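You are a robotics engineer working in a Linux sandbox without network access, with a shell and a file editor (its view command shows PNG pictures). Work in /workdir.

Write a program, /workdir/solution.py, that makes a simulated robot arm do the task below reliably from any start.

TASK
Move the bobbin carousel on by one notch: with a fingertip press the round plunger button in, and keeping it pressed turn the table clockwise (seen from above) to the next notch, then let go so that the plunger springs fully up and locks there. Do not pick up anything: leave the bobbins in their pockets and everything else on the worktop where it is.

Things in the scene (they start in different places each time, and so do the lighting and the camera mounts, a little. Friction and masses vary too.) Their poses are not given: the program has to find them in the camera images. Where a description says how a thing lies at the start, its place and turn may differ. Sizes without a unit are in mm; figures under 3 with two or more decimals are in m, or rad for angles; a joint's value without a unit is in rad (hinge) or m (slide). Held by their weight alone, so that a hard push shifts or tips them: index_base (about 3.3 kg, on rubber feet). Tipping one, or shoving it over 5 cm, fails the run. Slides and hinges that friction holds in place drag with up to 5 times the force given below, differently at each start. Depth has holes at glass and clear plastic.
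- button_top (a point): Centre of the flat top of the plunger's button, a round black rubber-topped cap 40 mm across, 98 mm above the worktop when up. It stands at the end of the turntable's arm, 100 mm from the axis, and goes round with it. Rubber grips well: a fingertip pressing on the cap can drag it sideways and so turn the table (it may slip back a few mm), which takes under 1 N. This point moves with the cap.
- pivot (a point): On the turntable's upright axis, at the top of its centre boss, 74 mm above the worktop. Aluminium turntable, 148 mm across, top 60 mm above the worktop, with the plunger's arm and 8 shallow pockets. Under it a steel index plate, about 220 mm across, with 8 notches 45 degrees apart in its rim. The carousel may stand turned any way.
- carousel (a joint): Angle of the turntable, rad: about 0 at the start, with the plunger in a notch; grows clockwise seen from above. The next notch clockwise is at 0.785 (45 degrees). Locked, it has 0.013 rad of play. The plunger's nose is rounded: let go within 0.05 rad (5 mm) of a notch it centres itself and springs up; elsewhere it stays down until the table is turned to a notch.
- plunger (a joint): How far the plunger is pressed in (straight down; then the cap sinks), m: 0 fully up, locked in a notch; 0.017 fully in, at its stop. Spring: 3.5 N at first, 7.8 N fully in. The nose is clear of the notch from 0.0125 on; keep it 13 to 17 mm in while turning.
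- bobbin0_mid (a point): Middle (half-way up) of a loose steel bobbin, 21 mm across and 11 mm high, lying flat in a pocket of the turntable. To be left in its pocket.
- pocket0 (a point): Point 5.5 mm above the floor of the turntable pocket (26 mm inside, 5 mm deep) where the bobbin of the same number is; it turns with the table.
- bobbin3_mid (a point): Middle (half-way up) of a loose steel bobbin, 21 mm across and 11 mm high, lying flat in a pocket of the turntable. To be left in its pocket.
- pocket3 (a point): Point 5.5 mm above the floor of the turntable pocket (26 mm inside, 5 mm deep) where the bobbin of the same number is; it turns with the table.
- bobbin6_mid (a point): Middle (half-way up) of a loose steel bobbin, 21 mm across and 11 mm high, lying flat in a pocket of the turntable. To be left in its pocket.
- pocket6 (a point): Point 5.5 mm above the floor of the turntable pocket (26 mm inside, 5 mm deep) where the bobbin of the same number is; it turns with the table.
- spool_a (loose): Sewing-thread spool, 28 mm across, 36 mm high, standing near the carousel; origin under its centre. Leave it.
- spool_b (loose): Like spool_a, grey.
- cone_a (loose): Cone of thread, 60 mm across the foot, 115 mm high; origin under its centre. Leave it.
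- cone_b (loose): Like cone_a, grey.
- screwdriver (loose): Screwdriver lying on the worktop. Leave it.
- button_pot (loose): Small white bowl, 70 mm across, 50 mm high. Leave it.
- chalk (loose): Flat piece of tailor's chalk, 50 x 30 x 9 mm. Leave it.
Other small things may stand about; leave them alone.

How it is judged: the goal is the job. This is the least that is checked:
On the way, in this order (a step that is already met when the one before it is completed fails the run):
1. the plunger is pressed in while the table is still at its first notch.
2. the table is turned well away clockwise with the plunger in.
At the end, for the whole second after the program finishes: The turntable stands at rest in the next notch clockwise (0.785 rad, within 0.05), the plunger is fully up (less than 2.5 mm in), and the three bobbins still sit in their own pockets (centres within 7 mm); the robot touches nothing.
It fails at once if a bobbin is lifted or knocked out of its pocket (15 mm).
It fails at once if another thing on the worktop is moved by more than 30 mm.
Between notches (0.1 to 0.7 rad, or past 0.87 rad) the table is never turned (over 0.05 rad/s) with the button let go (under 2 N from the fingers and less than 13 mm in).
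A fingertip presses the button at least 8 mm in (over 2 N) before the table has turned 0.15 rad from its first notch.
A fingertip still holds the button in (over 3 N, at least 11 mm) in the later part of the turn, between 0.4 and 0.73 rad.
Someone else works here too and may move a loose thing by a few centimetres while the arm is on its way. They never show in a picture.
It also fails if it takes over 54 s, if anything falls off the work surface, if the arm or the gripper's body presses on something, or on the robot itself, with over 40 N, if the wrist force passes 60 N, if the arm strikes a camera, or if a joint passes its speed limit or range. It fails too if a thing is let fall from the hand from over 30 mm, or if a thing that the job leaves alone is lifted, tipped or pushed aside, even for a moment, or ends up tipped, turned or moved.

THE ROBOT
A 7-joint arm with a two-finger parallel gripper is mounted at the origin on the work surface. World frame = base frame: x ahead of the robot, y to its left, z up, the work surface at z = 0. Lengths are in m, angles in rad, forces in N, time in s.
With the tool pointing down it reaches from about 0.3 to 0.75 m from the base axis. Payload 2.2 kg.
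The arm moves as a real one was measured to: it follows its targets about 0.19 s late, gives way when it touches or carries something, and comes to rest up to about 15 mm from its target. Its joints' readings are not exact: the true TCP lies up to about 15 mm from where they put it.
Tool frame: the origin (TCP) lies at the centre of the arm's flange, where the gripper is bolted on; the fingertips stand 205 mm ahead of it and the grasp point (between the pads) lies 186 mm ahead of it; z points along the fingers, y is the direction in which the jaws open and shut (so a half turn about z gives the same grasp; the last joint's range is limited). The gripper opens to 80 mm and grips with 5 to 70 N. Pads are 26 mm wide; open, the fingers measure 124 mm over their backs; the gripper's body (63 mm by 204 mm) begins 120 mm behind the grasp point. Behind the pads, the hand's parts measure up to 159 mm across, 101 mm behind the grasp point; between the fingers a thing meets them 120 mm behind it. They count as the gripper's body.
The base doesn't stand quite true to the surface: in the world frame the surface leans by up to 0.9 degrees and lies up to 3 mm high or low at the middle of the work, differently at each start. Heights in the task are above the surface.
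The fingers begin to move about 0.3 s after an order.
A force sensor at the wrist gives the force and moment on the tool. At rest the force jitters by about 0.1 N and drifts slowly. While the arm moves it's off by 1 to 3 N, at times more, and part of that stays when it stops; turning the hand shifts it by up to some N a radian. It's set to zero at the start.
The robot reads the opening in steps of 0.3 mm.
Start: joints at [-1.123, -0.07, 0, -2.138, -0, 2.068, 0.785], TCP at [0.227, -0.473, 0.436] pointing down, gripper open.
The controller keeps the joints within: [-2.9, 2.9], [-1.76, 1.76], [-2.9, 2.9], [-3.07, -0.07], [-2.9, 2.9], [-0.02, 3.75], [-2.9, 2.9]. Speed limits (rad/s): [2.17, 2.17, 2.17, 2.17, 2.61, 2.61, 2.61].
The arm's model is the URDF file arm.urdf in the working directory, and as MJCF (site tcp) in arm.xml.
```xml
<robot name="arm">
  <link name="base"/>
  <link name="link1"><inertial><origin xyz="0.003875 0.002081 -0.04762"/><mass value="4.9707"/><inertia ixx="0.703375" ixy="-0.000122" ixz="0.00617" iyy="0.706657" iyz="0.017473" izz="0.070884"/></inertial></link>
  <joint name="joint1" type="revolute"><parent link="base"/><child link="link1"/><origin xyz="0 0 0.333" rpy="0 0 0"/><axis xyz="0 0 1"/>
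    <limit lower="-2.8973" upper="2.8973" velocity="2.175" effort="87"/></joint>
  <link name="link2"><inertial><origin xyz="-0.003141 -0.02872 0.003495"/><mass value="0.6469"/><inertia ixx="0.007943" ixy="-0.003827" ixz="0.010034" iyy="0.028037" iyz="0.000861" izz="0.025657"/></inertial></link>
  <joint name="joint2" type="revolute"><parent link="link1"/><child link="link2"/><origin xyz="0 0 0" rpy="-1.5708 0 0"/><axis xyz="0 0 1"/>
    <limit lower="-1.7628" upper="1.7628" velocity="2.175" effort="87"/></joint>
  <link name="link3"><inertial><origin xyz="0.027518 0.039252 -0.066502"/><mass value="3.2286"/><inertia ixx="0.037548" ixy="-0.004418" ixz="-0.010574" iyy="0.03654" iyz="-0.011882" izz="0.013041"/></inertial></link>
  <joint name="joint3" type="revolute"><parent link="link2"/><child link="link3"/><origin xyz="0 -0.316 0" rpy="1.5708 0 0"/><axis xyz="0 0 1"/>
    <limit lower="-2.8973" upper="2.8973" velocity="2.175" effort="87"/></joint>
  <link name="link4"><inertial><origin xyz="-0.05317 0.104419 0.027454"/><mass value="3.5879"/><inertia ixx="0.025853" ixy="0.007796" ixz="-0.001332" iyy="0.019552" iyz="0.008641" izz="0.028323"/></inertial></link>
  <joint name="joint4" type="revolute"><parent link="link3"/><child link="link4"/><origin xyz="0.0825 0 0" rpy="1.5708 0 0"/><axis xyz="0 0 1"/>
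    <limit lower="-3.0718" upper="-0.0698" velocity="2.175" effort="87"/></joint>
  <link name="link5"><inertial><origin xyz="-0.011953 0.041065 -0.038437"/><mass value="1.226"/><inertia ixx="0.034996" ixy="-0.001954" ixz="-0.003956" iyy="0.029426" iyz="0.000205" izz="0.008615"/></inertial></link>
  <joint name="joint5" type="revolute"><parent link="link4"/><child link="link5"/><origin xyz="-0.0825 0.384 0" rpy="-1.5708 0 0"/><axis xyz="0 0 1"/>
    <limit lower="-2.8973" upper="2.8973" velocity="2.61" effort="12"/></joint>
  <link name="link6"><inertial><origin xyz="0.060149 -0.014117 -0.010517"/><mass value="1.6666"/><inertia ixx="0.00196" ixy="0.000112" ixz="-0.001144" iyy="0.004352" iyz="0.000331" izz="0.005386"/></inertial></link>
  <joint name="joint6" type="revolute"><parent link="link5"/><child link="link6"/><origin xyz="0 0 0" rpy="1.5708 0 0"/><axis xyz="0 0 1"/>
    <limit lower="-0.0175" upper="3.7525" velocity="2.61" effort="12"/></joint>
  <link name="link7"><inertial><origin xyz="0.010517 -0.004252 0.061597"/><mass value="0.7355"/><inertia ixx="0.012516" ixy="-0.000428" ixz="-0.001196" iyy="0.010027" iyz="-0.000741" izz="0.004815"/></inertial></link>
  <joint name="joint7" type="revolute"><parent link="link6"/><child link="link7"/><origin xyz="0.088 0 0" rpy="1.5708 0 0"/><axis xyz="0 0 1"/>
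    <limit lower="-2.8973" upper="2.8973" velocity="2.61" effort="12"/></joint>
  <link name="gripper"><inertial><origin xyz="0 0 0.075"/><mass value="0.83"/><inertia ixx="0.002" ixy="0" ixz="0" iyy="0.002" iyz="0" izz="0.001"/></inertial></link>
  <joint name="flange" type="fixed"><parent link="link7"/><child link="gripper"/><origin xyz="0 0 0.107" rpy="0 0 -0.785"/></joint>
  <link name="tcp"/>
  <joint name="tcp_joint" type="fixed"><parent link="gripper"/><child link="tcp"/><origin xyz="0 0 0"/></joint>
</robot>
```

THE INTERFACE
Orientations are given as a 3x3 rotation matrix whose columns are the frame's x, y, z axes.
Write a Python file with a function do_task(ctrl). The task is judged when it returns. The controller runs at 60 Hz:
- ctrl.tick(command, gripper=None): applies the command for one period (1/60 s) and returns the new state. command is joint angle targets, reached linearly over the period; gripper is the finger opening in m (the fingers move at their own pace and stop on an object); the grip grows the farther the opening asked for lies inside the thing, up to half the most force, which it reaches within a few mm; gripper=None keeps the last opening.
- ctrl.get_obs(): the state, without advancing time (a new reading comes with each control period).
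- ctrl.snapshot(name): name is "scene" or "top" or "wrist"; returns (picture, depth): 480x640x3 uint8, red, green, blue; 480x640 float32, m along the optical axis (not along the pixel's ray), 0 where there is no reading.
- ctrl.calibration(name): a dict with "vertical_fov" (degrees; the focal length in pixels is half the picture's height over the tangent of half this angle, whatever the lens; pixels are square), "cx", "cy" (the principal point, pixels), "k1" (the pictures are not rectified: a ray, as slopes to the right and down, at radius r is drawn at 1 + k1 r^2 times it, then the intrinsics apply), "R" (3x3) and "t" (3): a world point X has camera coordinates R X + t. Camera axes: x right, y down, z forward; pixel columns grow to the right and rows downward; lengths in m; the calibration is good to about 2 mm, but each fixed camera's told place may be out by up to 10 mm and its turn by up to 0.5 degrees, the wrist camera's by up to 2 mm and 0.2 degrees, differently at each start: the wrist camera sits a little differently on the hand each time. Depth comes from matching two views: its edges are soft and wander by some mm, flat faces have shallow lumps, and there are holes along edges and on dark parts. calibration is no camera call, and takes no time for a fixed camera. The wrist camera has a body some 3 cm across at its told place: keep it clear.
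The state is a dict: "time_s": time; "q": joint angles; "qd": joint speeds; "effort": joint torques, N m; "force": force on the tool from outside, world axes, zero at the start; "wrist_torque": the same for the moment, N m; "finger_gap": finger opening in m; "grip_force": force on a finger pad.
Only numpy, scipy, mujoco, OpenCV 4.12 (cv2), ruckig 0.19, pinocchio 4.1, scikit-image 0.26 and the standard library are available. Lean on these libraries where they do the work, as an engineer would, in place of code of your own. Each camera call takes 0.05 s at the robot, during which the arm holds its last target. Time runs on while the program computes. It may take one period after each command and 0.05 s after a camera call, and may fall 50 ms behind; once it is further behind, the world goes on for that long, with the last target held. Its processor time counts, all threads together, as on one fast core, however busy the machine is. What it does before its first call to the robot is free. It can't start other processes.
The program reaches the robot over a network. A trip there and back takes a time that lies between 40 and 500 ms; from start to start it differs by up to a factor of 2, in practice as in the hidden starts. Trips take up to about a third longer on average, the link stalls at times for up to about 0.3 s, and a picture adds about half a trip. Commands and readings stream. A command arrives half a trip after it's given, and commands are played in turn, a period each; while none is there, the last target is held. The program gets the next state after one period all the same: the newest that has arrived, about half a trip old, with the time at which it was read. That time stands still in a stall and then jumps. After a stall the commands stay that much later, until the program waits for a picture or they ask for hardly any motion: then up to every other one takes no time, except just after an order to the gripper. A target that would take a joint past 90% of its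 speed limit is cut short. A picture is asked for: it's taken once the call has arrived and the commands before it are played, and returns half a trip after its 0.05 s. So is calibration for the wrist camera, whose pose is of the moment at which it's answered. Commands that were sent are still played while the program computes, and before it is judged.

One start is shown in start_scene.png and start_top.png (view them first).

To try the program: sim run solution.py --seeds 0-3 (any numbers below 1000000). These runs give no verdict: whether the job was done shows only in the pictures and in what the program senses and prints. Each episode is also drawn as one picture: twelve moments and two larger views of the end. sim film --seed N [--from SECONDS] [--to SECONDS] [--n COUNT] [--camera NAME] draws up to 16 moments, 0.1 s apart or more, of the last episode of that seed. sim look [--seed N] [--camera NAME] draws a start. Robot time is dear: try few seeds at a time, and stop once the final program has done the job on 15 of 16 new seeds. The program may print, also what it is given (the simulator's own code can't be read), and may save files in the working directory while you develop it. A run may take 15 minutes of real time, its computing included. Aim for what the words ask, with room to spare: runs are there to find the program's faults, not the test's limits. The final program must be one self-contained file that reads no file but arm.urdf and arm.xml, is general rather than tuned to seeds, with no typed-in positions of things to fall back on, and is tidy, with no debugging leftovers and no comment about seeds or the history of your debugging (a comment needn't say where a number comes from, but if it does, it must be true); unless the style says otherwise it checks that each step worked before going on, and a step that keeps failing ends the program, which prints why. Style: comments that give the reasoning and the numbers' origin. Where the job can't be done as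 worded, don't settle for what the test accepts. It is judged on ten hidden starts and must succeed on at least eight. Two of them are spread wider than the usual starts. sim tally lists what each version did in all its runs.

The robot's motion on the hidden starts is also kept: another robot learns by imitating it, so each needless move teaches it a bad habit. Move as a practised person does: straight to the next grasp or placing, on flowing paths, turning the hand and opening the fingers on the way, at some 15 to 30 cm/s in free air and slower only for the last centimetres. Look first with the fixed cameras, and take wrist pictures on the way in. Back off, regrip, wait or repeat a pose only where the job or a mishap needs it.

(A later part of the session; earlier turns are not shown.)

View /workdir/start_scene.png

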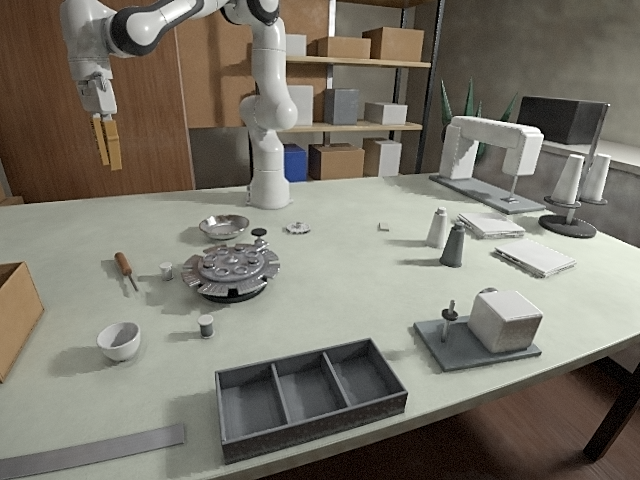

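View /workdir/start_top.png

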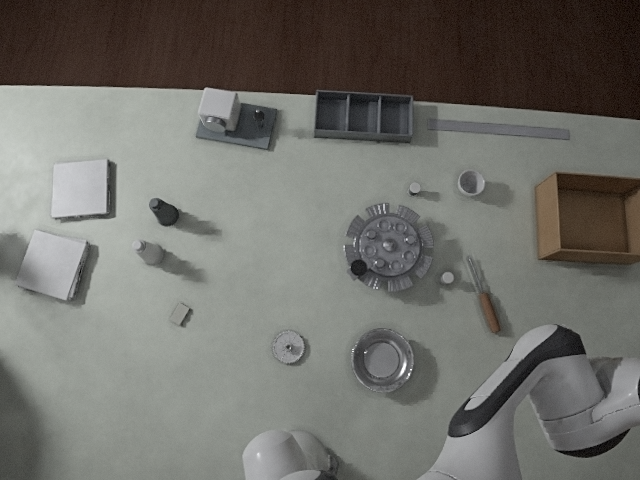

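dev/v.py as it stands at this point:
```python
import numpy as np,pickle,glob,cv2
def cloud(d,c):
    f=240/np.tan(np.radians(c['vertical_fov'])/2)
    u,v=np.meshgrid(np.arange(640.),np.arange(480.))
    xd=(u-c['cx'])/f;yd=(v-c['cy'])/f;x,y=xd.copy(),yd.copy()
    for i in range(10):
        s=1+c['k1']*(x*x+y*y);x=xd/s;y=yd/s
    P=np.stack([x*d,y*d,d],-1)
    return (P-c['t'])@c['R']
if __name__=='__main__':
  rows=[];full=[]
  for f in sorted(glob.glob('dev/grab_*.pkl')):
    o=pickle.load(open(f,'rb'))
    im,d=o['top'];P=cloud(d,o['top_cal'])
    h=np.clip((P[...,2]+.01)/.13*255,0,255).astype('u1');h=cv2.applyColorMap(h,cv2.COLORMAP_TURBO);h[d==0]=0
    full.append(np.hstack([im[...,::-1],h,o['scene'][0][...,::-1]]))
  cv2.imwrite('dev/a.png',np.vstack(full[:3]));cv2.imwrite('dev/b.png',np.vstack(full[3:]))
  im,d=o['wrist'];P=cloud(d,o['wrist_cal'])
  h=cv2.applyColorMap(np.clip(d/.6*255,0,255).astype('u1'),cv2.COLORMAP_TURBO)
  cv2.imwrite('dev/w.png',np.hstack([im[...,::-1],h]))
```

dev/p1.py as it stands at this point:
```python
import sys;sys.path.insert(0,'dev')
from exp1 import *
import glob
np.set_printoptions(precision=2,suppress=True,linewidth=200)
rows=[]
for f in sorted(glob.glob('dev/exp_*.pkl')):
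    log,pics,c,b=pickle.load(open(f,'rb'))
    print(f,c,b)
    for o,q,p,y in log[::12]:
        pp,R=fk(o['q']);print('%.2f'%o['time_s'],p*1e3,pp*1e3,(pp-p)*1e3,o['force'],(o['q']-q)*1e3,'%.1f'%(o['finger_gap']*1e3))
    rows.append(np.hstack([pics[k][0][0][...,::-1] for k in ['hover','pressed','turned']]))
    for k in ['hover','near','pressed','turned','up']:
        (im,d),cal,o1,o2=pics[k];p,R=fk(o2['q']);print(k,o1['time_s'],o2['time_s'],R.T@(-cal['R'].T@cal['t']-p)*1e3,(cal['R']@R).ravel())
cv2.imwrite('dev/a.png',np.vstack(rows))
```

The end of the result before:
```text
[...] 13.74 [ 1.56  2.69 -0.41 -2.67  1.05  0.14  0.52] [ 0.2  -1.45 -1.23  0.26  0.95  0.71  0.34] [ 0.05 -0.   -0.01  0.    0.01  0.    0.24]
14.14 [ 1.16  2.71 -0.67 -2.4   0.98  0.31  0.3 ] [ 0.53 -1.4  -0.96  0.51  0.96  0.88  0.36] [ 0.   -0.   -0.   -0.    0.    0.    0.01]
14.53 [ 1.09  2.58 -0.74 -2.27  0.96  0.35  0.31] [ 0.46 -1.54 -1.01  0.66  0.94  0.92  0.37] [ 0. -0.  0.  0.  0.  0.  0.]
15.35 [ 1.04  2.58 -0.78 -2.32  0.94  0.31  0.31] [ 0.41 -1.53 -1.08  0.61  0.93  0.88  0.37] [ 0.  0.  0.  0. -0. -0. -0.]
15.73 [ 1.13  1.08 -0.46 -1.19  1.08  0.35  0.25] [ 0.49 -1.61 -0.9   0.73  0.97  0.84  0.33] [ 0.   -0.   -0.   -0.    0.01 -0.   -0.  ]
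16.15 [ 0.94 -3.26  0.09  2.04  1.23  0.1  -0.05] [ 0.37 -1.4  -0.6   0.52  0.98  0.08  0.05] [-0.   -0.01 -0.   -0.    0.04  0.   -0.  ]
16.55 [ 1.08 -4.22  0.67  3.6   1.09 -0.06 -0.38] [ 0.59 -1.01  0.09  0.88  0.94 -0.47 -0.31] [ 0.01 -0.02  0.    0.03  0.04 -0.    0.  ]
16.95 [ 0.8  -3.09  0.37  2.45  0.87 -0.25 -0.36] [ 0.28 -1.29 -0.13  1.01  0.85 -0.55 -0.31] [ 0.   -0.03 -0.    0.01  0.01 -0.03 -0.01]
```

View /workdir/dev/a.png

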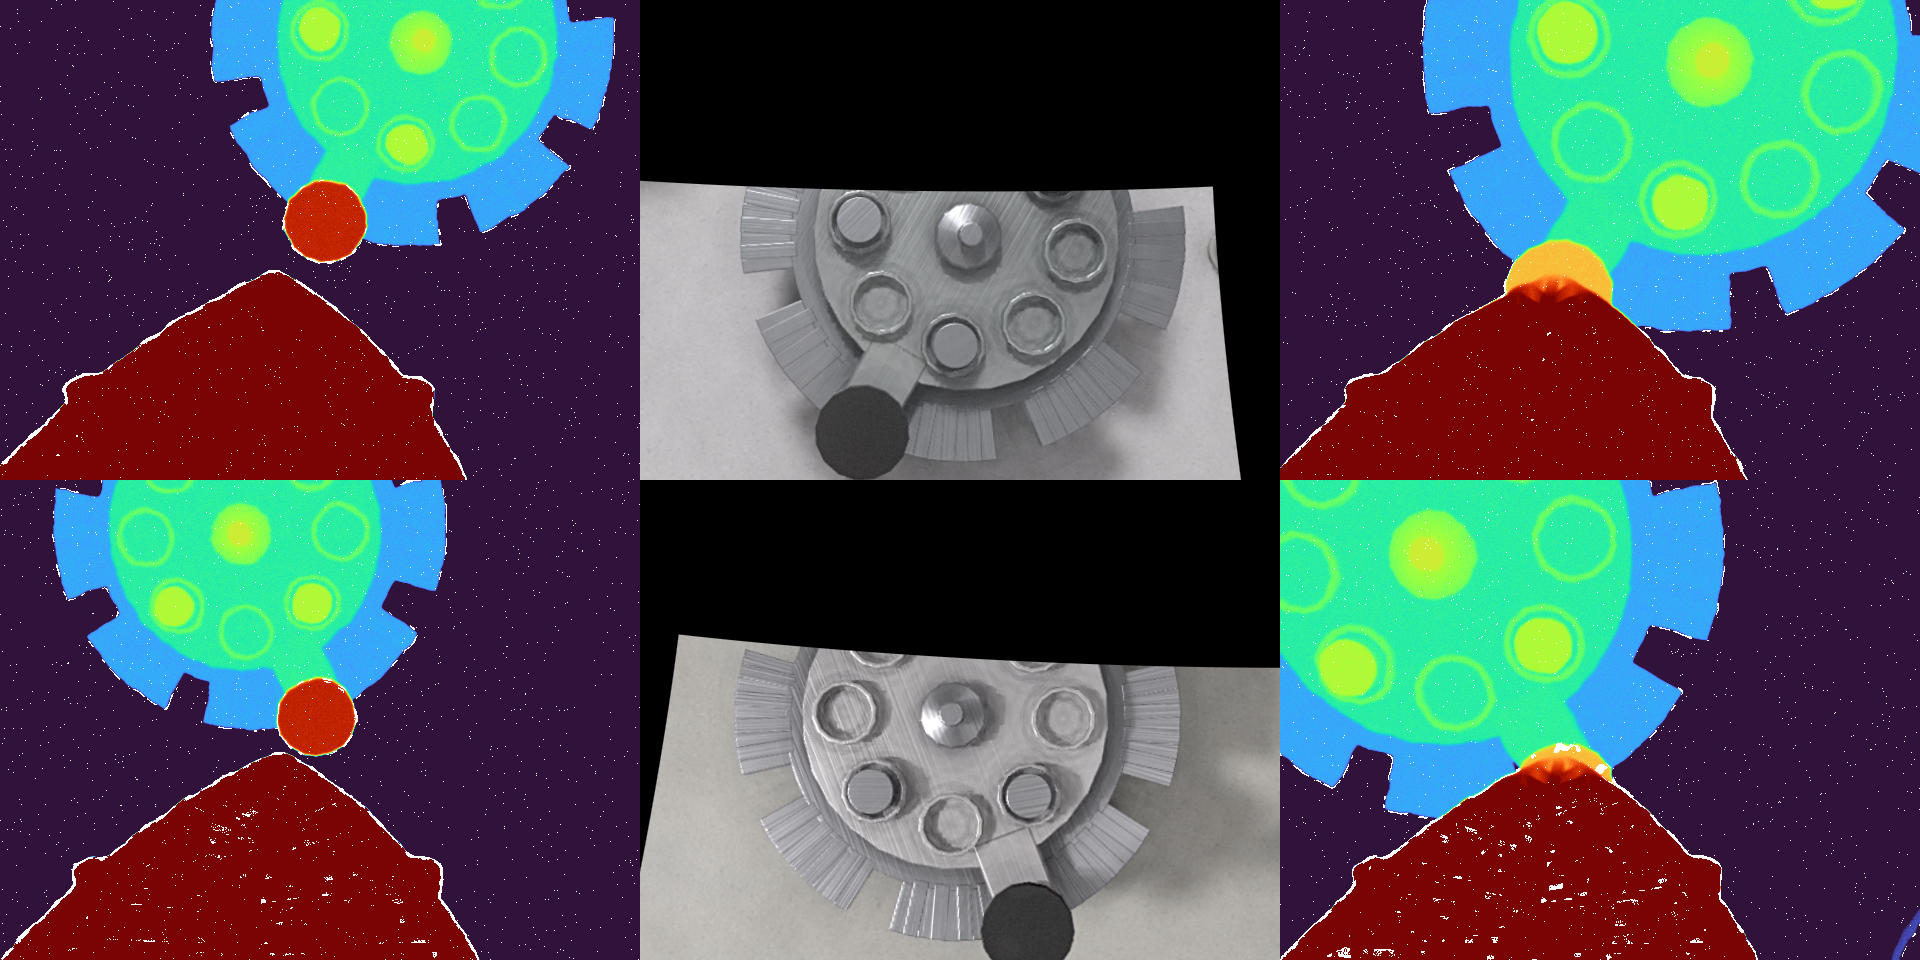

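```bash
cd /workdir; cat > solution.py <<'E'
"""Move the bobbin carousel on by one notch.

A fixed camera finds the carousel. The hand flies to just above the button, shutting its
fingers on the way, and one wrist picture fixes the pivot and the notches. The fingertips
press the button to its stop, swing round the pivot with it, and let go once a second
picture shows the plunger under the next notch. A last picture checks that it has locked.

The arm is soft and has some 8 mm of frictional dead band, so its targets are trimmed all
the time: by the measured position where the tips are free to move, by the wrist force
where the carousel holds them (down, and along the turntable's arm).

Units are m, rad, N and s. Bearings are anticlockwise from x, so the turn lowers them.
"""
from collections import deque
from dataclasses import dataclass

import cv2
import mujoco
import numpy as np
from ruckig import InputParameter, Ruckig, Trajectory
from scipy.optimize import least_squares
from scipy.spatial.transform import Rotation
from scipy.special import expit

DT = 1 / 60
UP = np.array([0.0, 0.0, 1.0])

# From the task's description.
TIP_LENGTH = 0.205
PITCH = np.pi / 4
CAP_ORBIT = 0.100
CAP_UP, CAP_DOWN = 0.098, 0.081     # the cap's top above the worktop; 17 mm of travel
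TABLE_RADIUS, TABLE_TOP = 0.074, 0.060

# Measured in wrist depth pictures.
PLATE_RADIUS, PLATE_TOP = 0.112, 0.050
NOTCH_ROOT, NOTCH_WIDTH = 0.091, 0.020
POCKET_ORBIT, RIM_RADIUS = 0.053, 0.0145    # two pockets flank the plunger's arm evenly

# Measured on the arm while it pressed the button.
STIFFNESS = 800.0       # N/m at the fingertips, roughly
OVERTRAVEL = 0.020      # the target lies this far below the tips as the plunger bottoms
DELAY = 21              # periods until an order shows in the readings: 0.19 s lag plus a trip
DELAY_RANGE = (15, 28)  # the same, allowing for quick and slow links

HOVER = 0.070           # tips above the raised cap: the camera sees cap and half the plate
VIEW_CONE = 1.2         # pivot at most this far round from the camera's side of the fingers
PRESS_FORCE = 12.0      # the spring's 7.8 N, plus the sensor's 3 N error, plus a little
FORCE_LIMIT = 30.0      # half of what the wrist may bear
TRIM_RATE = 3.0         # 1/s; about the inverse of the delay
NOTCH_TOLERANCE = 0.025  # half of what the plunger's nose centres by itself
ATTEMPTS = 3


class StepFailed(Exception):
    """A step's check did not pass; the message says why."""


def unit(bearing):
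    return np.stack([np.cos(bearing), np.sin(bearing), np.zeros_like(bearing)], -1)


def bearing_of(v):
    return np.arctan2(v[1], v[0])


def wrap(angle, period=2 * np.pi):
    return (angle + period / 2) % period - period / 2


# ------------------------------------------------------------------------------- seeing

class Lens:
    """A camera's intrinsics, with the undistorted ray of every pixel."""

    def __init__(self, calibration):
        self.focal = 240 / np.tan(np.radians(calibration["vertical_fov"]) / 2)
        self.centre = np.array([calibration["cx"], calibration["cy"]])
        self.k1 = calibration["k1"]
        pixels = np.stack(np.meshgrid(np.arange(640), np.arange(480)), -1)
        drawn = ((pixels - self.centre) / self.focal).astype(np.float32)
        drawn_r2 = drawn[..., 0] ** 2 + drawn[..., 1] ** 2
        shrink = np.ones_like(drawn_r2)
        for _ in range(6):
            shrink = 1 + np.float32(self.k1) * drawn_r2 / shrink ** 2
        self.rays = np.dstack([drawn / shrink[..., None], np.ones_like(shrink)])


class View:
    """A depth picture, read as heights above the worktop that it shows.

    Taking the worktop from the same picture cancels the base's lean and the camera's
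    error in height, which together exceed the steps between the carousel's levels.
    """

    def __init__(self, depth, lens, R, t):
        self.lens, self.R, self.t = lens, R, t
        eye = -R.T @ t
        seen = depth[::8, ::8] > 0
        points = (lens.rays[::8, ::8] * depth[::8, ::8, None])[seen] @ R + eye
        self.plane = self._fit_worktop(points[np.abs(points[:, 2]) < 0.04])
        normal = np.r_[-self.plane[:2], 1.0]
        self.heights = (lens.rays @ (R @ normal).astype(np.float32)) * depth
        self.heights += np.float32(eye @ normal - self.plane[2])
        self.heights[depth <= 0] = np.nan

    @staticmethod
    def _fit_worktop(points):
        """z = a x + b y + c by RANSAC, since flat things lie about on the worktop."""
        if len(points) < 100:
            raise StepFailed("the worktop is not in the picture")
        A, z = np.c_[points[:, :2], np.ones(len(points))], points[:, 2]
        picks = np.random.default_rng(0).integers(len(z), size=(60, 3))
        planes = (np.linalg.pinv(A[picks]) @ z[picks][..., None])[..., 0]
        plane = planes[(np.abs(planes @ A.T - z) < 0.002).sum(1).argmax()]
        for _ in range(2):
            near = np.abs(A @ plane - z) < 0.003
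            plane = np.linalg.lstsq(A[near], z[near], rcond=None)[0]
        return plane

    def point(self, xy, level):
        """The world points over xy at a level above the worktop."""
        xy = xy[..., :2]
        return np.concatenate([xy, (xy @ self.plane[:2] + self.plane[2] + level)[..., None]], -1)

    def sample(self, xy, level):
        """Height seen on the line of sight through each point: nan at holes, inf out of view."""
        p = self.point(xy, level) @ self.R.T + self.t
        slope = p[..., :2] / p[..., 2:]
        r2 = (slope ** 2).sum(-1, keepdims=True)
        pixel = slope * (1 + self.lens.k1 * r2) * self.lens.focal + self.lens.centre
        u, v = np.rint(pixel[..., 0]).astype(int), np.rint(pixel[..., 1]).astype(int)
        # Far off the axis the distortion formula folds back into the picture.
        inside = (u >= 0) & (u < 640) & (v >= 0) & (v < 480) & (r2[..., 0] < 2)
        return np.where(inside, self.heights[v.clip(0, 479), u.clip(0, 639)], np.inf)


def grid(centre, half_width, step):
    ticks = np.arange(-half_width, half_width + step / 2, step)
    return np.stack(np.meshgrid(ticks, ticks, indexing="ij"), -1) + centre[:2]


def find_pivot(view, centre, half_width):
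    """The pivot to a few mm: the middle of a plate-sized raised disc with low ground round it."""
    step = 0.004
    xy = grid(centre, half_width, step)
    height = view.sample(xy, (PLATE_TOP + TABLE_TOP) / 2)
    raised = ((height > 0.042) & (height < 0.078)).astype(np.float32)
    low = (height < 0.03).astype(np.float32)
    radius = np.linalg.norm(grid(np.zeros(2), 0.14, step), axis=-1)
    disc = (radius < PLATE_RADIUS).astype(np.float32)
    ring = ((radius > PLATE_RADIUS) & (radius < 0.14)).astype(np.float32)
    score = (cv2.filter2D(raised - low, -1, disc, borderType=cv2.BORDER_CONSTANT)
             - cv2.filter2D(raised, -1, ring, borderType=cv2.BORDER_CONSTANT))
    best = np.unravel_index(score.argmax(), score.shape)
    # Close up, the wrist camera takes in only about a third of the disc.
    if score[best] < 0.15 * disc.sum():
        raise StepFailed("no carousel in the picture")
    return xy[best]


def cap_patch(pivot, bearings):
    """Points well inside the 40 mm cap, were it at each of the bearings."""
    patch = grid(np.zeros(2), 0.018, 0.003).reshape(-1, 2)
    patch = patch[np.linalg.norm(patch, axis=1) < 0.0185]
    return pivot[:2] + CAP_ORBIT * unit(bearings)[..., None, :2] + patch


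def find_cap(view, pivot):
    """The cap's rough bearing: nothing else on its orbit stands as high."""
    bearings = np.linspace(-np.pi, np.pi, 120, endpoint=False)
    height = view.sample(cap_patch(pivot, bearings), CAP_UP)
    # Black rubber often leaves holes in the depth, so a hole counts half.
    score = ((height > 0.076) & (height < 0.112)).mean(1) + 0.5 * np.isnan(height).mean(1)
    if score.max() < 0.2:
        raise StepFailed("the button is not in the picture")
    return bearings[score.argmax()]


def in_sector(xy, pivot, bearing):
    """Coordinates along and across the nearest of eight spokes, one of them at the bearing."""
    offset = xy - pivot
    radius = np.hypot(offset[:, 0], offset[:, 1])
    angle = wrap(np.arctan2(offset[:, 1], offset[:, 0]) - bearing, PITCH)
    return radius * np.cos(angle), radius * np.sin(angle)


def plate_depth(xy, pivot, notch):
    """How far each point lies inside the notched plate's outline (negative outside)."""
    along, across = in_sector(xy, pivot, notch)
    off_notch = np.maximum(np.abs(across) - NOTCH_WIDTH / 2, NOTCH_ROOT - along)
    return np.minimum(PLATE_RADIUS - np.hypot(along, across), off_notch)


def fit_plate(view, pivot, bearing):
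    """The pivot and the bearing of one notch, from the plate's outline."""
    xy = grid(pivot, 0.13, 0.0015).reshape(-1, 2)
    xy = xy[np.abs(np.linalg.norm(xy - pivot, axis=1) - 0.104) < 0.022]
    height = view.sample(xy, PLATE_TOP)
    clear = height < PLATE_TOP + 0.005      # not hidden by the cap or the fingers
    xy, solid = xy[clear], height[clear] > PLATE_TOP - 0.005
    if solid.sum() < 500:
        raise StepFailed("too little of the index plate is in view")
    starts = bearing + np.linspace(-PITCH / 2, PITCH / 2, 12, endpoint=False)
    guess = np.r_[pivot, max(starts, key=lambda a: np.sum((plate_depth(xy, pivot, a) > 0) == solid))]
    for blur, stride in ((0.003, 5), (0.001, 1)):
        use = np.flatnonzero(np.abs(plate_depth(xy, guess[:2], guess[2])) < 4 * blur)[::stride]
        guess = least_squares(
            lambda p: expit(plate_depth(xy[use], p[:2], p[2]) / blur) - solid[use],
            guess, x_scale=[0.001, 0.001, 0.01], ftol=1e-4, max_nfev=12).x
    if np.mean((plate_depth(xy, guess[:2], guess[2]) > 0) == solid) < 0.9:
        raise StepFailed("the outline seen is not the index plate's")
    return guess[:2], guess[2]


def fit_turntable(view, pivot, bearing):
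    """The exact bearing of the plunger, from the rims of the pockets that turn with it.

    They stay in view while the fingers hide the cap. Being eightfold, they give the
    bearing only within half a pitch of the rough one.
    """
    around = np.linspace(0, 2 * np.pi, 36, endpoint=False)
    rim = RIM_RADIUS * unit(around)[:, :2]
    bearings = bearing + np.linspace(-PITCH / 2, PITCH / 2, 96, endpoint=False)
    pockets = POCKET_ORBIT * unit(bearings[:, None] + PITCH * (np.arange(8) + 0.5))[..., :2]
    height = view.sample(pivot + pockets[:, :, None] + rim, TABLE_TOP + 0.004)
    # Only the rims' level scores: the bobbins, which can shift in their pockets, are higher.
    on_rim = (height > TABLE_TOP + 0.0025) & (height < TABLE_TOP + 0.007)
    score = on_rim.sum((1, 2)) / np.maximum((height < 0.076).sum((1, 2)), 1)
    if score.max() < 0.5:
        raise StepFailed("the turntable's pockets were not recognised")
    weight = np.maximum(score - 0.7 * score.max(), 0)
    peak = np.angle(weight @ np.exp(8j * (bearings - bearing))) / 8
    return bearing + peak


@dataclass
class Carousel:
    """What one wrist picture shows, in the frame of the arm's own readings."""
    view: View
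    pivot: np.ndarray
    plunger: float      # bearing of the plunger
    notch: float        # bearing of a notch

    @classmethod
    def seen_in(cls, view, near):
        pivot = find_pivot(view, near, 0.2)
        rough = find_cap(view, pivot)
        pivot, notch = fit_plate(view, pivot, rough)
        return cls(view, pivot, fit_turntable(view, pivot, rough), notch)

    def notch_near(self, bearing):
        return bearing + wrap(self.notch - bearing, PITCH)

    def turn_to(self, bearing):
        """The turn that brings the plunger under the notch nearest to the bearing."""
        return wrap(self.notch_near(bearing) - self.plunger)

    def cap(self, level):
        return self.view.point(self.pivot + CAP_ORBIT * unit(self.plunger)[:2], level)

    def cap_height(self):
        height = self.view.sample(cap_patch(self.pivot, self.plunger), CAP_UP)
        height = height[(height > 0.076) & (height < 0.112)]
        if len(height) < 5:
            raise StepFailed("the cap's height cannot be read")
        return np.median(height)


# ------------------------------------------------------------------------------- moving

def timing(length, speed, acceleration, start_speed=0.0, end_speed=0.0):
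    """The distance gone after each period of a jerk-limited move."""
    move = InputParameter(1)
    move.current_position, move.target_position = [0.0], [length]
    move.current_velocity, move.target_velocity = [start_speed], [end_speed]
    move.max_velocity, move.max_acceleration = [speed], [acceleration]
    move.max_jerk = [5 * acceleration]      # acceleration builds up over 0.2 s
    trajectory = Trajectory(1)
    Ruckig(1).calculate(move, trajectory)
    count = max(1, round(trajectory.duration / DT))
    return [trajectory.at_time(trajectory.duration * (i + 1) / count)[0][0] for i in range(count)]


def curve(start, corner, end, speed, acceleration, end_speed=0.0):
    """Points, one a period, on the parabola that rounds a corner, each with its share of the way."""
    u = np.linspace(0, 1, 200)[:, None]
    path = (1 - u) ** 2 * start + 2 * u * (1 - u) * corner + u ** 2 * end
    arc = np.r_[0, np.cumsum(np.linalg.norm(np.diff(path, axis=0), axis=1))]
    gone = np.array(timing(arc[-1], speed, acceleration, end_speed=end_speed))
    return zip(np.stack([np.interp(gone, arc, axis) for axis in path.T], -1), gone / arc[-1])


class Arm:
    """Leads the shut fingertips: target = aim + trim, with the hand pointing down."""

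    def __init__(self, ctrl):
        self.model = mujoco.MjModel.from_xml_path("arm.xml")
        self.data = mujoco.MjData(self.model)
        self.ctrl = ctrl
        self._read(ctrl.get_obs())
        self.q = self.state["q"].copy()
        self.aim, hand = self.pose(self.q)
        self.yaw = bearing_of(hand[:, 0])   # the wrist camera is on the hand's +x side
        self.lean = np.zeros(3)             # rotation vector in the hand's frame
        self.trim = np.zeros(3)
        self.force_zero = np.zeros(3)
        self.sent = deque(maxlen=DELAY_RANGE[1])
        self._forget_orders()

        # The arm is at rest now, so the camera's told pose gives its mount on the hand.
        calibration = ctrl.calibration("wrist")
        self.lens = Lens(calibration)
        self.mount_R = calibration["R"] @ hand
        self.mount_t = calibration["R"] @ self.aim + calibration["t"]

    def pose(self, q):
        """Position of the fingertips and orientation of the hand."""
        self.data.qpos[:] = q
        mujoco.mj_kinematics(self.model, self.data)
        site = self.data.site("tcp")
        hand = site.xmat.reshape(3, 3).copy()
        return site.xpos + TIP_LENGTH * hand[:, 2], hand

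    @staticmethod
    def upright(yaw):
        return np.column_stack([unit(yaw), unit(yaw - np.pi / 2), -UP])

    def _solve(self, tip):
        """Newton steps from the last target. Joint 3 stays put, which keeps the elbow up."""
        hand = self.upright(self.yaw) @ Rotation.from_rotvec(self.lean).as_matrix()
        free = [0, 1, 3, 4, 5, 6]
        q, jacobian = self.q.copy(), np.zeros((6, 7))
        for _ in range(8):
            at, turned = self.pose(q)
            error = np.r_[tip - at, Rotation.from_matrix(hand @ turned.T).as_rotvec()]
            if np.abs(error).max() < 2e-5:
                low, high = self.model.jnt_range.T
                if np.all((q > low + 0.03) & (q < high - 0.03)):
                    return q
                break
            mujoco.mj_comPos(self.model, self.data)
            mujoco.mj_jac(self.model, self.data, jacobian[:3], jacobian[3:], at,
                          self.model.body("gripper").id)
            q[free] += np.linalg.solve(jacobian[:, free], error)
        raise StepFailed(f"the point {tip.round(3)} is out of reach")

    def _read(self, state):
        self.state = state
        self.tip = self.pose(state["q"])[0]

    def _forget_orders(self):
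        self.sent.extend([(self.aim, self.trim)] * self.sent.maxlen)
        self.fresh = False

    @property
    def force(self):
        return self.state["force"] - self.force_zero

    def step(self, aim):
        self.aim = aim
        self.q = self._solve(aim + self.trim)
        self.sent.append((aim, self.trim))
        before = self.state["time_s"]
        self._read(self.ctrl.tick(self.q, gripper=0.0))
        self.fresh = self.state["time_s"] > before

    def miss(self):
        """Level offset from the tips to where they should be by now.

        The link's delay is uncertain, so the nearest of the aims that may be due counts.
        """
        due = np.array([aim for aim, _ in self.sent])[:DELAY_RANGE[1] - DELAY_RANGE[0]]
        offsets = (due - self.tip) * [1, 1, 0]
        return offsets[np.linalg.norm(offsets, axis=1).argmin()]

    def correct(self, error):
        """Integrate an error into the trim, less the trim already on its way (Smith predictor)."""
        if self.fresh:      # a stalled link repeats an old reading
            pending = self.trim - self.sent[-DELAY][1]
            self.trim = np.clip(self.trim + TRIM_RATE * DT * (error - pending), -0.03, 0.03)

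    def look(self):
        """A wrist view, posed by the joint readings just before and after the picture."""
        before = self.state
        depth = self.ctrl.snapshot("wrist")[1]
        self._read(self.ctrl.get_obs())
        self._forget_orders()
        # Between the readings lie a trip, the picture's 0.05 s and half a trip. The arm may
        # still be settling, so its joints are interpolated with a cubic.
        after = self.state
        span = max(after["time_s"] - before["time_s"], 0.1)
        s = (span - 0.05) / 1.5 / span
        q = (before["q"] + s * s * (3 - 2 * s) * (after["q"] - before["q"])
             + span * s * (1 - s) * ((1 - s) * before["qd"] - s * after["qd"]))
        tip, hand = self.pose(q)
        R = self.mount_R @ hand.T
        return View(depth, self.lens, R, self.mount_t - R @ tip)


# ------------------------------------------------------------------------------ the job

def survey(ctrl):
    """Rough places of pivot and cap, good to some 2 cm, from a fixed camera."""
    for name in ("top", "scene"):
        depth = ctrl.snapshot(name)[1]
        calibration = ctrl.calibration(name)
        try:
            view = View(depth, Lens(calibration), calibration["R"], calibration["t"])
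            pivot = find_pivot(view, np.array([0.45, 0.0]), 0.6)    # all that the arm reaches
            bearing = find_cap(view, pivot)
            return pivot, view.point(pivot + CAP_ORBIT * unit(bearing)[:2], CAP_UP)
        except StepFailed as failure:
            print(f"{name} camera: {failure}")
    raise StepFailed("neither fixed camera finds the carousel's button")


def choose_hand(arm, pivot, cap):
    """Yaw and lean for the press: the least twist of the wrist that keeps the plate in view."""
    inward = bearing_of(pivot - cap[:2])
    untwisted = arm.yaw + wrap(bearing_of(cap) - bearing_of(arm.tip))
    yaws = untwisted + np.linspace(-np.pi, np.pi, 181)
    last_joint = arm.q[6] - (yaws - untwisted)
    # The turn adds a pitch to the last joint, give or take the base joint's swing.
    usable = (np.abs(wrap(yaws - inward)) < VIEW_CONE) & (last_joint + PITCH < 2.55)
    yaw = min(yaws[usable], key=lambda y: abs(y - untwisted))

    # Upright, the arm reaches about 0.75 m. Beyond 0.73 m the hand leans outward, which
    # gains 0.31 m a radian (fingertips to joint 6).
    orbit = pivot + CAP_ORBIT * unit(inward + np.pi - np.linspace(0, PITCH, 5))[:, :2]
    lean = np.clip((np.linalg.norm(orbit, axis=1).max() - 0.73) / 0.31, 0, 0.4)
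    outward = unit(bearing_of(cap) + PITCH / 2)     # it swings round with the table
    return yaw, arm.upright(yaw).T @ np.cross(outward, UP) * lean


def fly_over(arm, pivot, cap):
    """One sweep to the hover point, which ends going down like the press that follows."""
    yaw, lean = choose_hand(arm, pivot, cap)
    start, start_yaw, start_lean = arm.aim, arm.yaw, arm.lean
    end = cap + HOVER * UP
    corner = start + 0.9 * (end - start)
    corner[2] = max(start[2], end[2])
    # 0.28 m/s, or less where the hand would have to twist at over 1.4 rad/s.
    speed = min(0.28, 1.4 * np.linalg.norm(end - start) / max(abs(yaw - start_yaw), 0.1))
    for point, share in curve(start, corner, end, speed, 0.5):
        blend = 0.5 * share + 0.5 * share * share * (3 - 2 * share)
        arm.yaw = start_yaw + blend * (yaw - start_yaw)
        arm.lean = start_lean + blend * (lean - start_lean)
        arm.step(point)


def hold_button(arm, carousel, pressing):
    """One period's trim while the tips are on the cap: position round the pivot, else force."""
    force = arm.force
    if np.linalg.norm(force) > FORCE_LIMIT:
        raise StepFailed(f"the force rose to {np.linalg.norm(force):.0f} N")
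    outward = unit(bearing_of(arm.tip[:2] - carousel.pivot))
    along = np.cross(UP, outward)
    # Half weight on the forces: while the arm moves, the sensor is off by some N.
    error = along * (arm.miss() @ along) + 0.5 * outward * (force @ outward) / STIFFNESS
    if pressing:
        error += 0.5 * UP * (force[2] - PRESS_FORCE) / STIFFNESS
    arm.correct(error)


def check_still_on_cap(arm, carousel):
    # The tips read 2 to 3 mm low on the cap; 9 mm low is nearly at the bobbins' tops.
    if arm.tip[2] < carousel.cap(CAP_DOWN)[2] - 0.009:
        raise StepFailed("the fingertips are not on the button")


def press(arm, carousel):
    """Come down on the cap and push it to its stop. Returns where the tips first met it."""
    top, bottom = carousel.cap(CAP_UP), carousel.cap(CAP_DOWN)
    arm.force_zero = arm.state["force"]
    # Aim from where the tips are; the target itself does not jump.
    start = np.r_[arm.tip[:2], arm.aim[2]]
    arm.trim, arm.aim = arm.trim + arm.aim - start, start
    arm.forget_orders()

    # The sideways correction comes first, so that the trim has settled by the touch.
    touch_speed = 0.045
    corner = np.r_[top[:2], start[2] - 0.015]
    path = [point for point, _ in curve(start, corner, top, 0.15, 0.5, touch_speed)]
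    path += [top - UP * gone for gone in
             timing(top[2] - bottom[2] + OVERTRAVEL, touch_speed, 0.3, start_speed=touch_speed)]

    touched = None
    for i in range(len(path) + 180):
        # The spring resists with 3.5 N from the first; a sensor error alone is told by height.
        if touched is None and arm.force[2] > 2.5 and arm.tip[2] < top[2] + 0.004:
            touched = arm.tip
            arm.shift_aim_to(touched)
        if touched is None:
            arm.correct(arm.miss())
        else:
            hold_button(arm, carousel, pressing=i >= len(path) + DELAY // 2)
        point = path[min(i, len(path) - 1)]
        arm.step(point if touched is None else np.r_[touched[:2], point[2]])
        check_still_on_cap(arm, carousel)
        # 9 N is more than the spring gives; the height rules out a jam part-way.
        if i >= len(path) - 1 and arm.force[2] > 9 and arm.tip[2] < bottom[2] + 0.003:
            return
    raise StepFailed("the button did not go down to its stop")


def turn(arm, carousel, angle):
    """Swing the whole hand about the pivot, so that the tips neither slide nor twist on the cap."""
    centre = np.r_[carousel.pivot, arm.aim[2]]
    spoke, start_yaw = arm.aim - centre, arm.yaw
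    # The plate is parallel to the worktop, which may lean.
    slope = carousel.view.plane[:2]
    for gone in timing(abs(angle) * CAP_ORBIT, 0.06, 0.12):
        swung = np.sign(angle) * gone / CAP_ORBIT
        offset = Rotation.from_rotvec(swung * UP).apply(spoke)
        hold_button(arm, carousel, pressing=True)
        arm.yaw = start_yaw + swung
        arm.step(centre + offset + UP * (slope @ (offset - spoke)[:2]))
        check_still_on_cap(arm, carousel)

    # Let the lagging arm arrive; the picture that follows is the judge of where it is.
    for _ in range(120):
        behind = wrap(bearing_of(arm.aim - centre) - bearing_of(arm.tip - centre))
        if behind * np.sign(angle) * CAP_ORBIT < 0.0015:
            break
        hold_button(arm, carousel, pressing=True)
        arm.step(arm.aim)
        check_still_on_cap(arm, carousel)


def turn_to_notch(arm, carousel, goal):
    """Turn, and keep the button down until a picture shows the plunger under the notch."""
    for _ in range(ATTEMPTS):
        turn(arm, carousel, carousel.turn_to(goal))
        carousel = Carousel.seen_in(arm.look(), carousel.pivot)
        if abs(carousel.turn_to(goal)) < NOTCH_TOLERANCE:
            return
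    raise StepFailed(f"the table stays {carousel.turn_to(goal):+.3f} rad off the notch")


def let_go(arm, carousel):
    """Straight up to the hover height, gently at first so that the nose finds its notch."""
    start = arm.aim
    for gone in timing(carousel.cap(CAP_UP)[2] + HOVER - start[2] - arm.trim[2], 0.15, 0.2):
        arm.step(start + UP * gone)


def index_carousel(ctrl):
    arm = Arm(ctrl)
    pivot, cap = survey(ctrl)
    fly_over(arm, pivot, cap)
    carousel = Carousel.seen_in(arm.look(), pivot)
    goal = carousel.notch_near(carousel.plunger - PITCH)

    for _ in range(ATTEMPTS):
        try:
            press(arm, carousel)
            turn_to_notch(arm, carousel, goal)
        except StepFailed as failure:
            print(f"Backing off: {failure}.")
        let_go(arm, carousel)
        carousel = Carousel.seen_in(arm.look(), carousel.pivot)
        off, sunk = carousel.turn_to(goal), CAP_UP - carousel.cap_height()
        verdict = f"{off:+.3f} rad from the next notch, the plunger {1000 * sunk:.1f} mm in"
        if abs(off) < 0.05 and sunk < 0.0025:
            print(f"Locked: {verdict}.")
            return
        print(f"Not locked: {verdict}.")
    raise StepFailed(f"the carousel did not lock in {ATTEMPTS} attempts")


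def do_task(ctrl):
    try:
        index_carousel(ctrl)
    except StepFailed as failure:
        print(f"Stopped: {failure}.")
E
python3 - <<'E'
s=open('solution.py').read()
s=s.replace('''    # Aim from where the tips are; the target itself does not jump.
    start = np.r_[arm.tip[:2], arm.aim[2]]
    arm.trim, arm.aim = arm.trim + arm.aim - start, start
    arm.forget_orders()
''','''    arm.aim_over(arm.tip)
    start = arm.aim
''').replace('arm.shift_aim_to(touched)','arm.aim_over(touched)').replace('''    def miss(self):''','''    def aim_over(self, point):
        """Shift the aim to above or below a point; the trim takes up the shift, so nothing jumps."""
        shift = (point - self.aim) * [1, 1, 0]
        self.aim, self.trim = self.aim + shift, self.trim - shift
        self.sent.extend([(aim + shift, trim - shift) for aim, trim in self.sent])

    def miss(self):''').replace(" Returns where the tips first met it.","")
open('solution.py','w').write(s)
E
cat > dev/t1.py <<'E'
import sys;sys.path.insert(0,'.')
import solution as S,numpy as np,pickle,glob,time
from scipy.optimize import least_squares
np.set_printoptions(precision=4,suppress=True,linewidth=200)
for f in sorted(glob.glob('dev/grab_*.pkl')):
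    o=pickle.load(open(f,'rb'))
    for n in ('top','scene'):
        c=o[n+'_cal'];t=time.process_time()
        try:
            v=S.View(o[n][1],S.Lens(c),c['R'],c['t']);p=S.find_pivot(v,np.array([.45,0]),.6);b=S.find_cap(v,p);print(n,p,b,time.process_time()-t)
        except S.StepFailed as e:print(n,e)
for f in sorted(glob.glob('dev/exp_*.pkl')):
    log,pics,c0,b=pickle.load(open(f,'rb'))
    for k in ['hover','near','pressed','turned','up']:
        (im,d),c,o1,o2=pics[k];L=S.Lens(c);t=time.process_time()
        v=S.View(d,L,c['R'],c['t']);C=S.Carousel.seen_in(v,c0+.02);t=time.process_time()-t
        print(k,C.pivot,'%.4f %.4f off %.4f h %.4f t %.3f'%(C.plunger,C.notch,C.turn_to(C.plunger),C.cap_height(),t),end=' ')
        xy=S.grid(C.pivot,.13,.001).reshape(-1,2);xy=xy[np.linalg.norm(xy-C.pivot,axis=1)>.08];h=v.sample(xy,.05);ok=h<.055;xy=xy[ok];so=h[ok]>.045
        def r(p):
            S.PLATE_RADIUS,S.NOTCH_ROOT,S.NOTCH_WIDTH=p[3:];return S.expit(S.plate_depth(xy,p[:2],p[2])/.0005)-so
        keep=S.PLATE_RADIUS,S.NOTCH_ROOT,S.NOTCH_WIDTH
        p=least_squares(r,np.r_[C.pivot,C.notch,keep],x_scale=1e-3).x;S.PLATE_RADIUS,S.NOTCH_ROOT,S.NOTCH_WIDTH=keep
        xy=S.grid(C.pivot,.075,.0007).reshape(-1,2);h=v.sample(xy,.064);xy=xy[(h>.063)&(h<.0665)&(np.linalg.norm(xy-C.pivot,axis=1)>.03)]
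        def r2(p):
            a,c=S.in_sector(xy,p[:2],p[2]+S.PITCH/2);return np.hypot(a-p[3],c)-p[4]
        print(p,least_squares(r2,np.r_[C.pivot,C.plunger,.053,.0145],loss='cauchy',f_scale=.001).x)
E
OMP_NUM_THREADS=1 python3 dev/t1.py
```

```text
top [ 0.562 -0.148] 0.10471975511965947 0.03835589400000006
scene [ 0.574 -0.144] 0.15707963267948966 0.027120020999999994
top [0.658 0.12 ] 2.617993877991494 0.026478530999999972
scene [0.674 0.1  ] 2.617993877991494 0.02608569999999999
top [ 0.526 -0.12 ] -2.9321531433504737 0.024740909000000033
scene [ 0.534 -0.116] -2.9321531433504737 0.02477185999999998
top [ 0.614 -0.136] -2.827433388230814 0.028507360999999953
scene [ 0.618 -0.136] -2.775073510670984 0.02569370999999998
top [0.546 0.076] -2.827433388230814 0.024996680000000104
scene [0.558 0.068] -2.8797932657906435 0.02345645899999993
top [0.626 0.116] -1.3089969389957472 0.023733659000000018
scene [0.638 0.108] -1.3089969389957472 0.02377318000000006
hover [0.6739 0.1004] 2.6120 2.6093 off -0.0027 h 0.0983 t 0.028 [0.6724 0.1002 2.6125 0.1103 0.0857 0.0205] [0.6724 0.1005 2.6176 0.052  0.014 ]
near [0.6734 0.1007] 2.6145 2.6108 off -0.0037 h 0.0984 t 0.024 [0.6719 0.1005 2.6146 0.1106 0.0855 0.0207] [0.6719 0.1006 2.6164 0.0519 0.014 ]
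pressed [0.6731 0.1005] 2.5724 2.6119 off 0.0395 h 0.0873 t 0.022 [0.6718 0.1009 2.6146 0.1107 0.0861 0.0205] [0.6715 0.1012 2.5834 0.0519 0.014 ]
turned [0.6742 0.0996] 1.7610 1.8268 off 0.0658 h 0.0864 t 0.021 [0.6734 0.101  1.8299 0.1106 0.0856 0.0206] [0.6736 0.101  1.7689 0.0519 0.014 ]
up [0.6746 0.0997] 1.7618 1.8244 off 0.0626 h 0.0880 t 0.022 [0.6739 0.1007 1.8284 0.1106 0.0857 0.0202] [0.6739 0.1007 1.7662 0.0519 0.014 ]
hover [ 0.613  -0.1443] -2.7768 -2.7712 off 0.0056 h 0.0986 t 0.023 [ 0.6118 -0.1442 -2.7736  0.1107  0.0854  0.0209] [ 0.6119 -0.1439 -2.7752  0.0521  0.0141]
near [ 0.6129 -0.143 ] -2.7746 -2.7689 off 0.0057 h 0.0989 t 0.022 [ 0.6119 -0.1433 -2.7733  0.111   0.0859  0.0204] [ 0.6119 -0.1433 -2.7753  0.0521  0.014 ]
pressed [ 0.6129 -0.1421] -2.7099 -2.7688 off -0.0589 h 0.1019 t 0.018 [ 0.6116 -0.1428 -2.7687  0.1109  0.0861  0.0201] [ 0.6116 -0.1427 -2.7156  0.052   0.0141]
turned [ 0.6154 -0.1408] 2.8442 2.7259 off -0.1183 h 0.1031 t 0.019 [ 0.6138 -0.1404  2.7261  0.1106  0.0859  0.02  ] [ 0.6141 -0.1404  2.8402  0.0521  0.0141]
up [ 0.6152 -0.1412] 2.8182 2.7234 off -0.0947 h 0.0906 t 0.021 [ 0.6141 -0.1407  2.7256  0.1107  0.086   0.0204] [ 0.6143 -0.1407  2.8171  0.0522  0.0141]
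```

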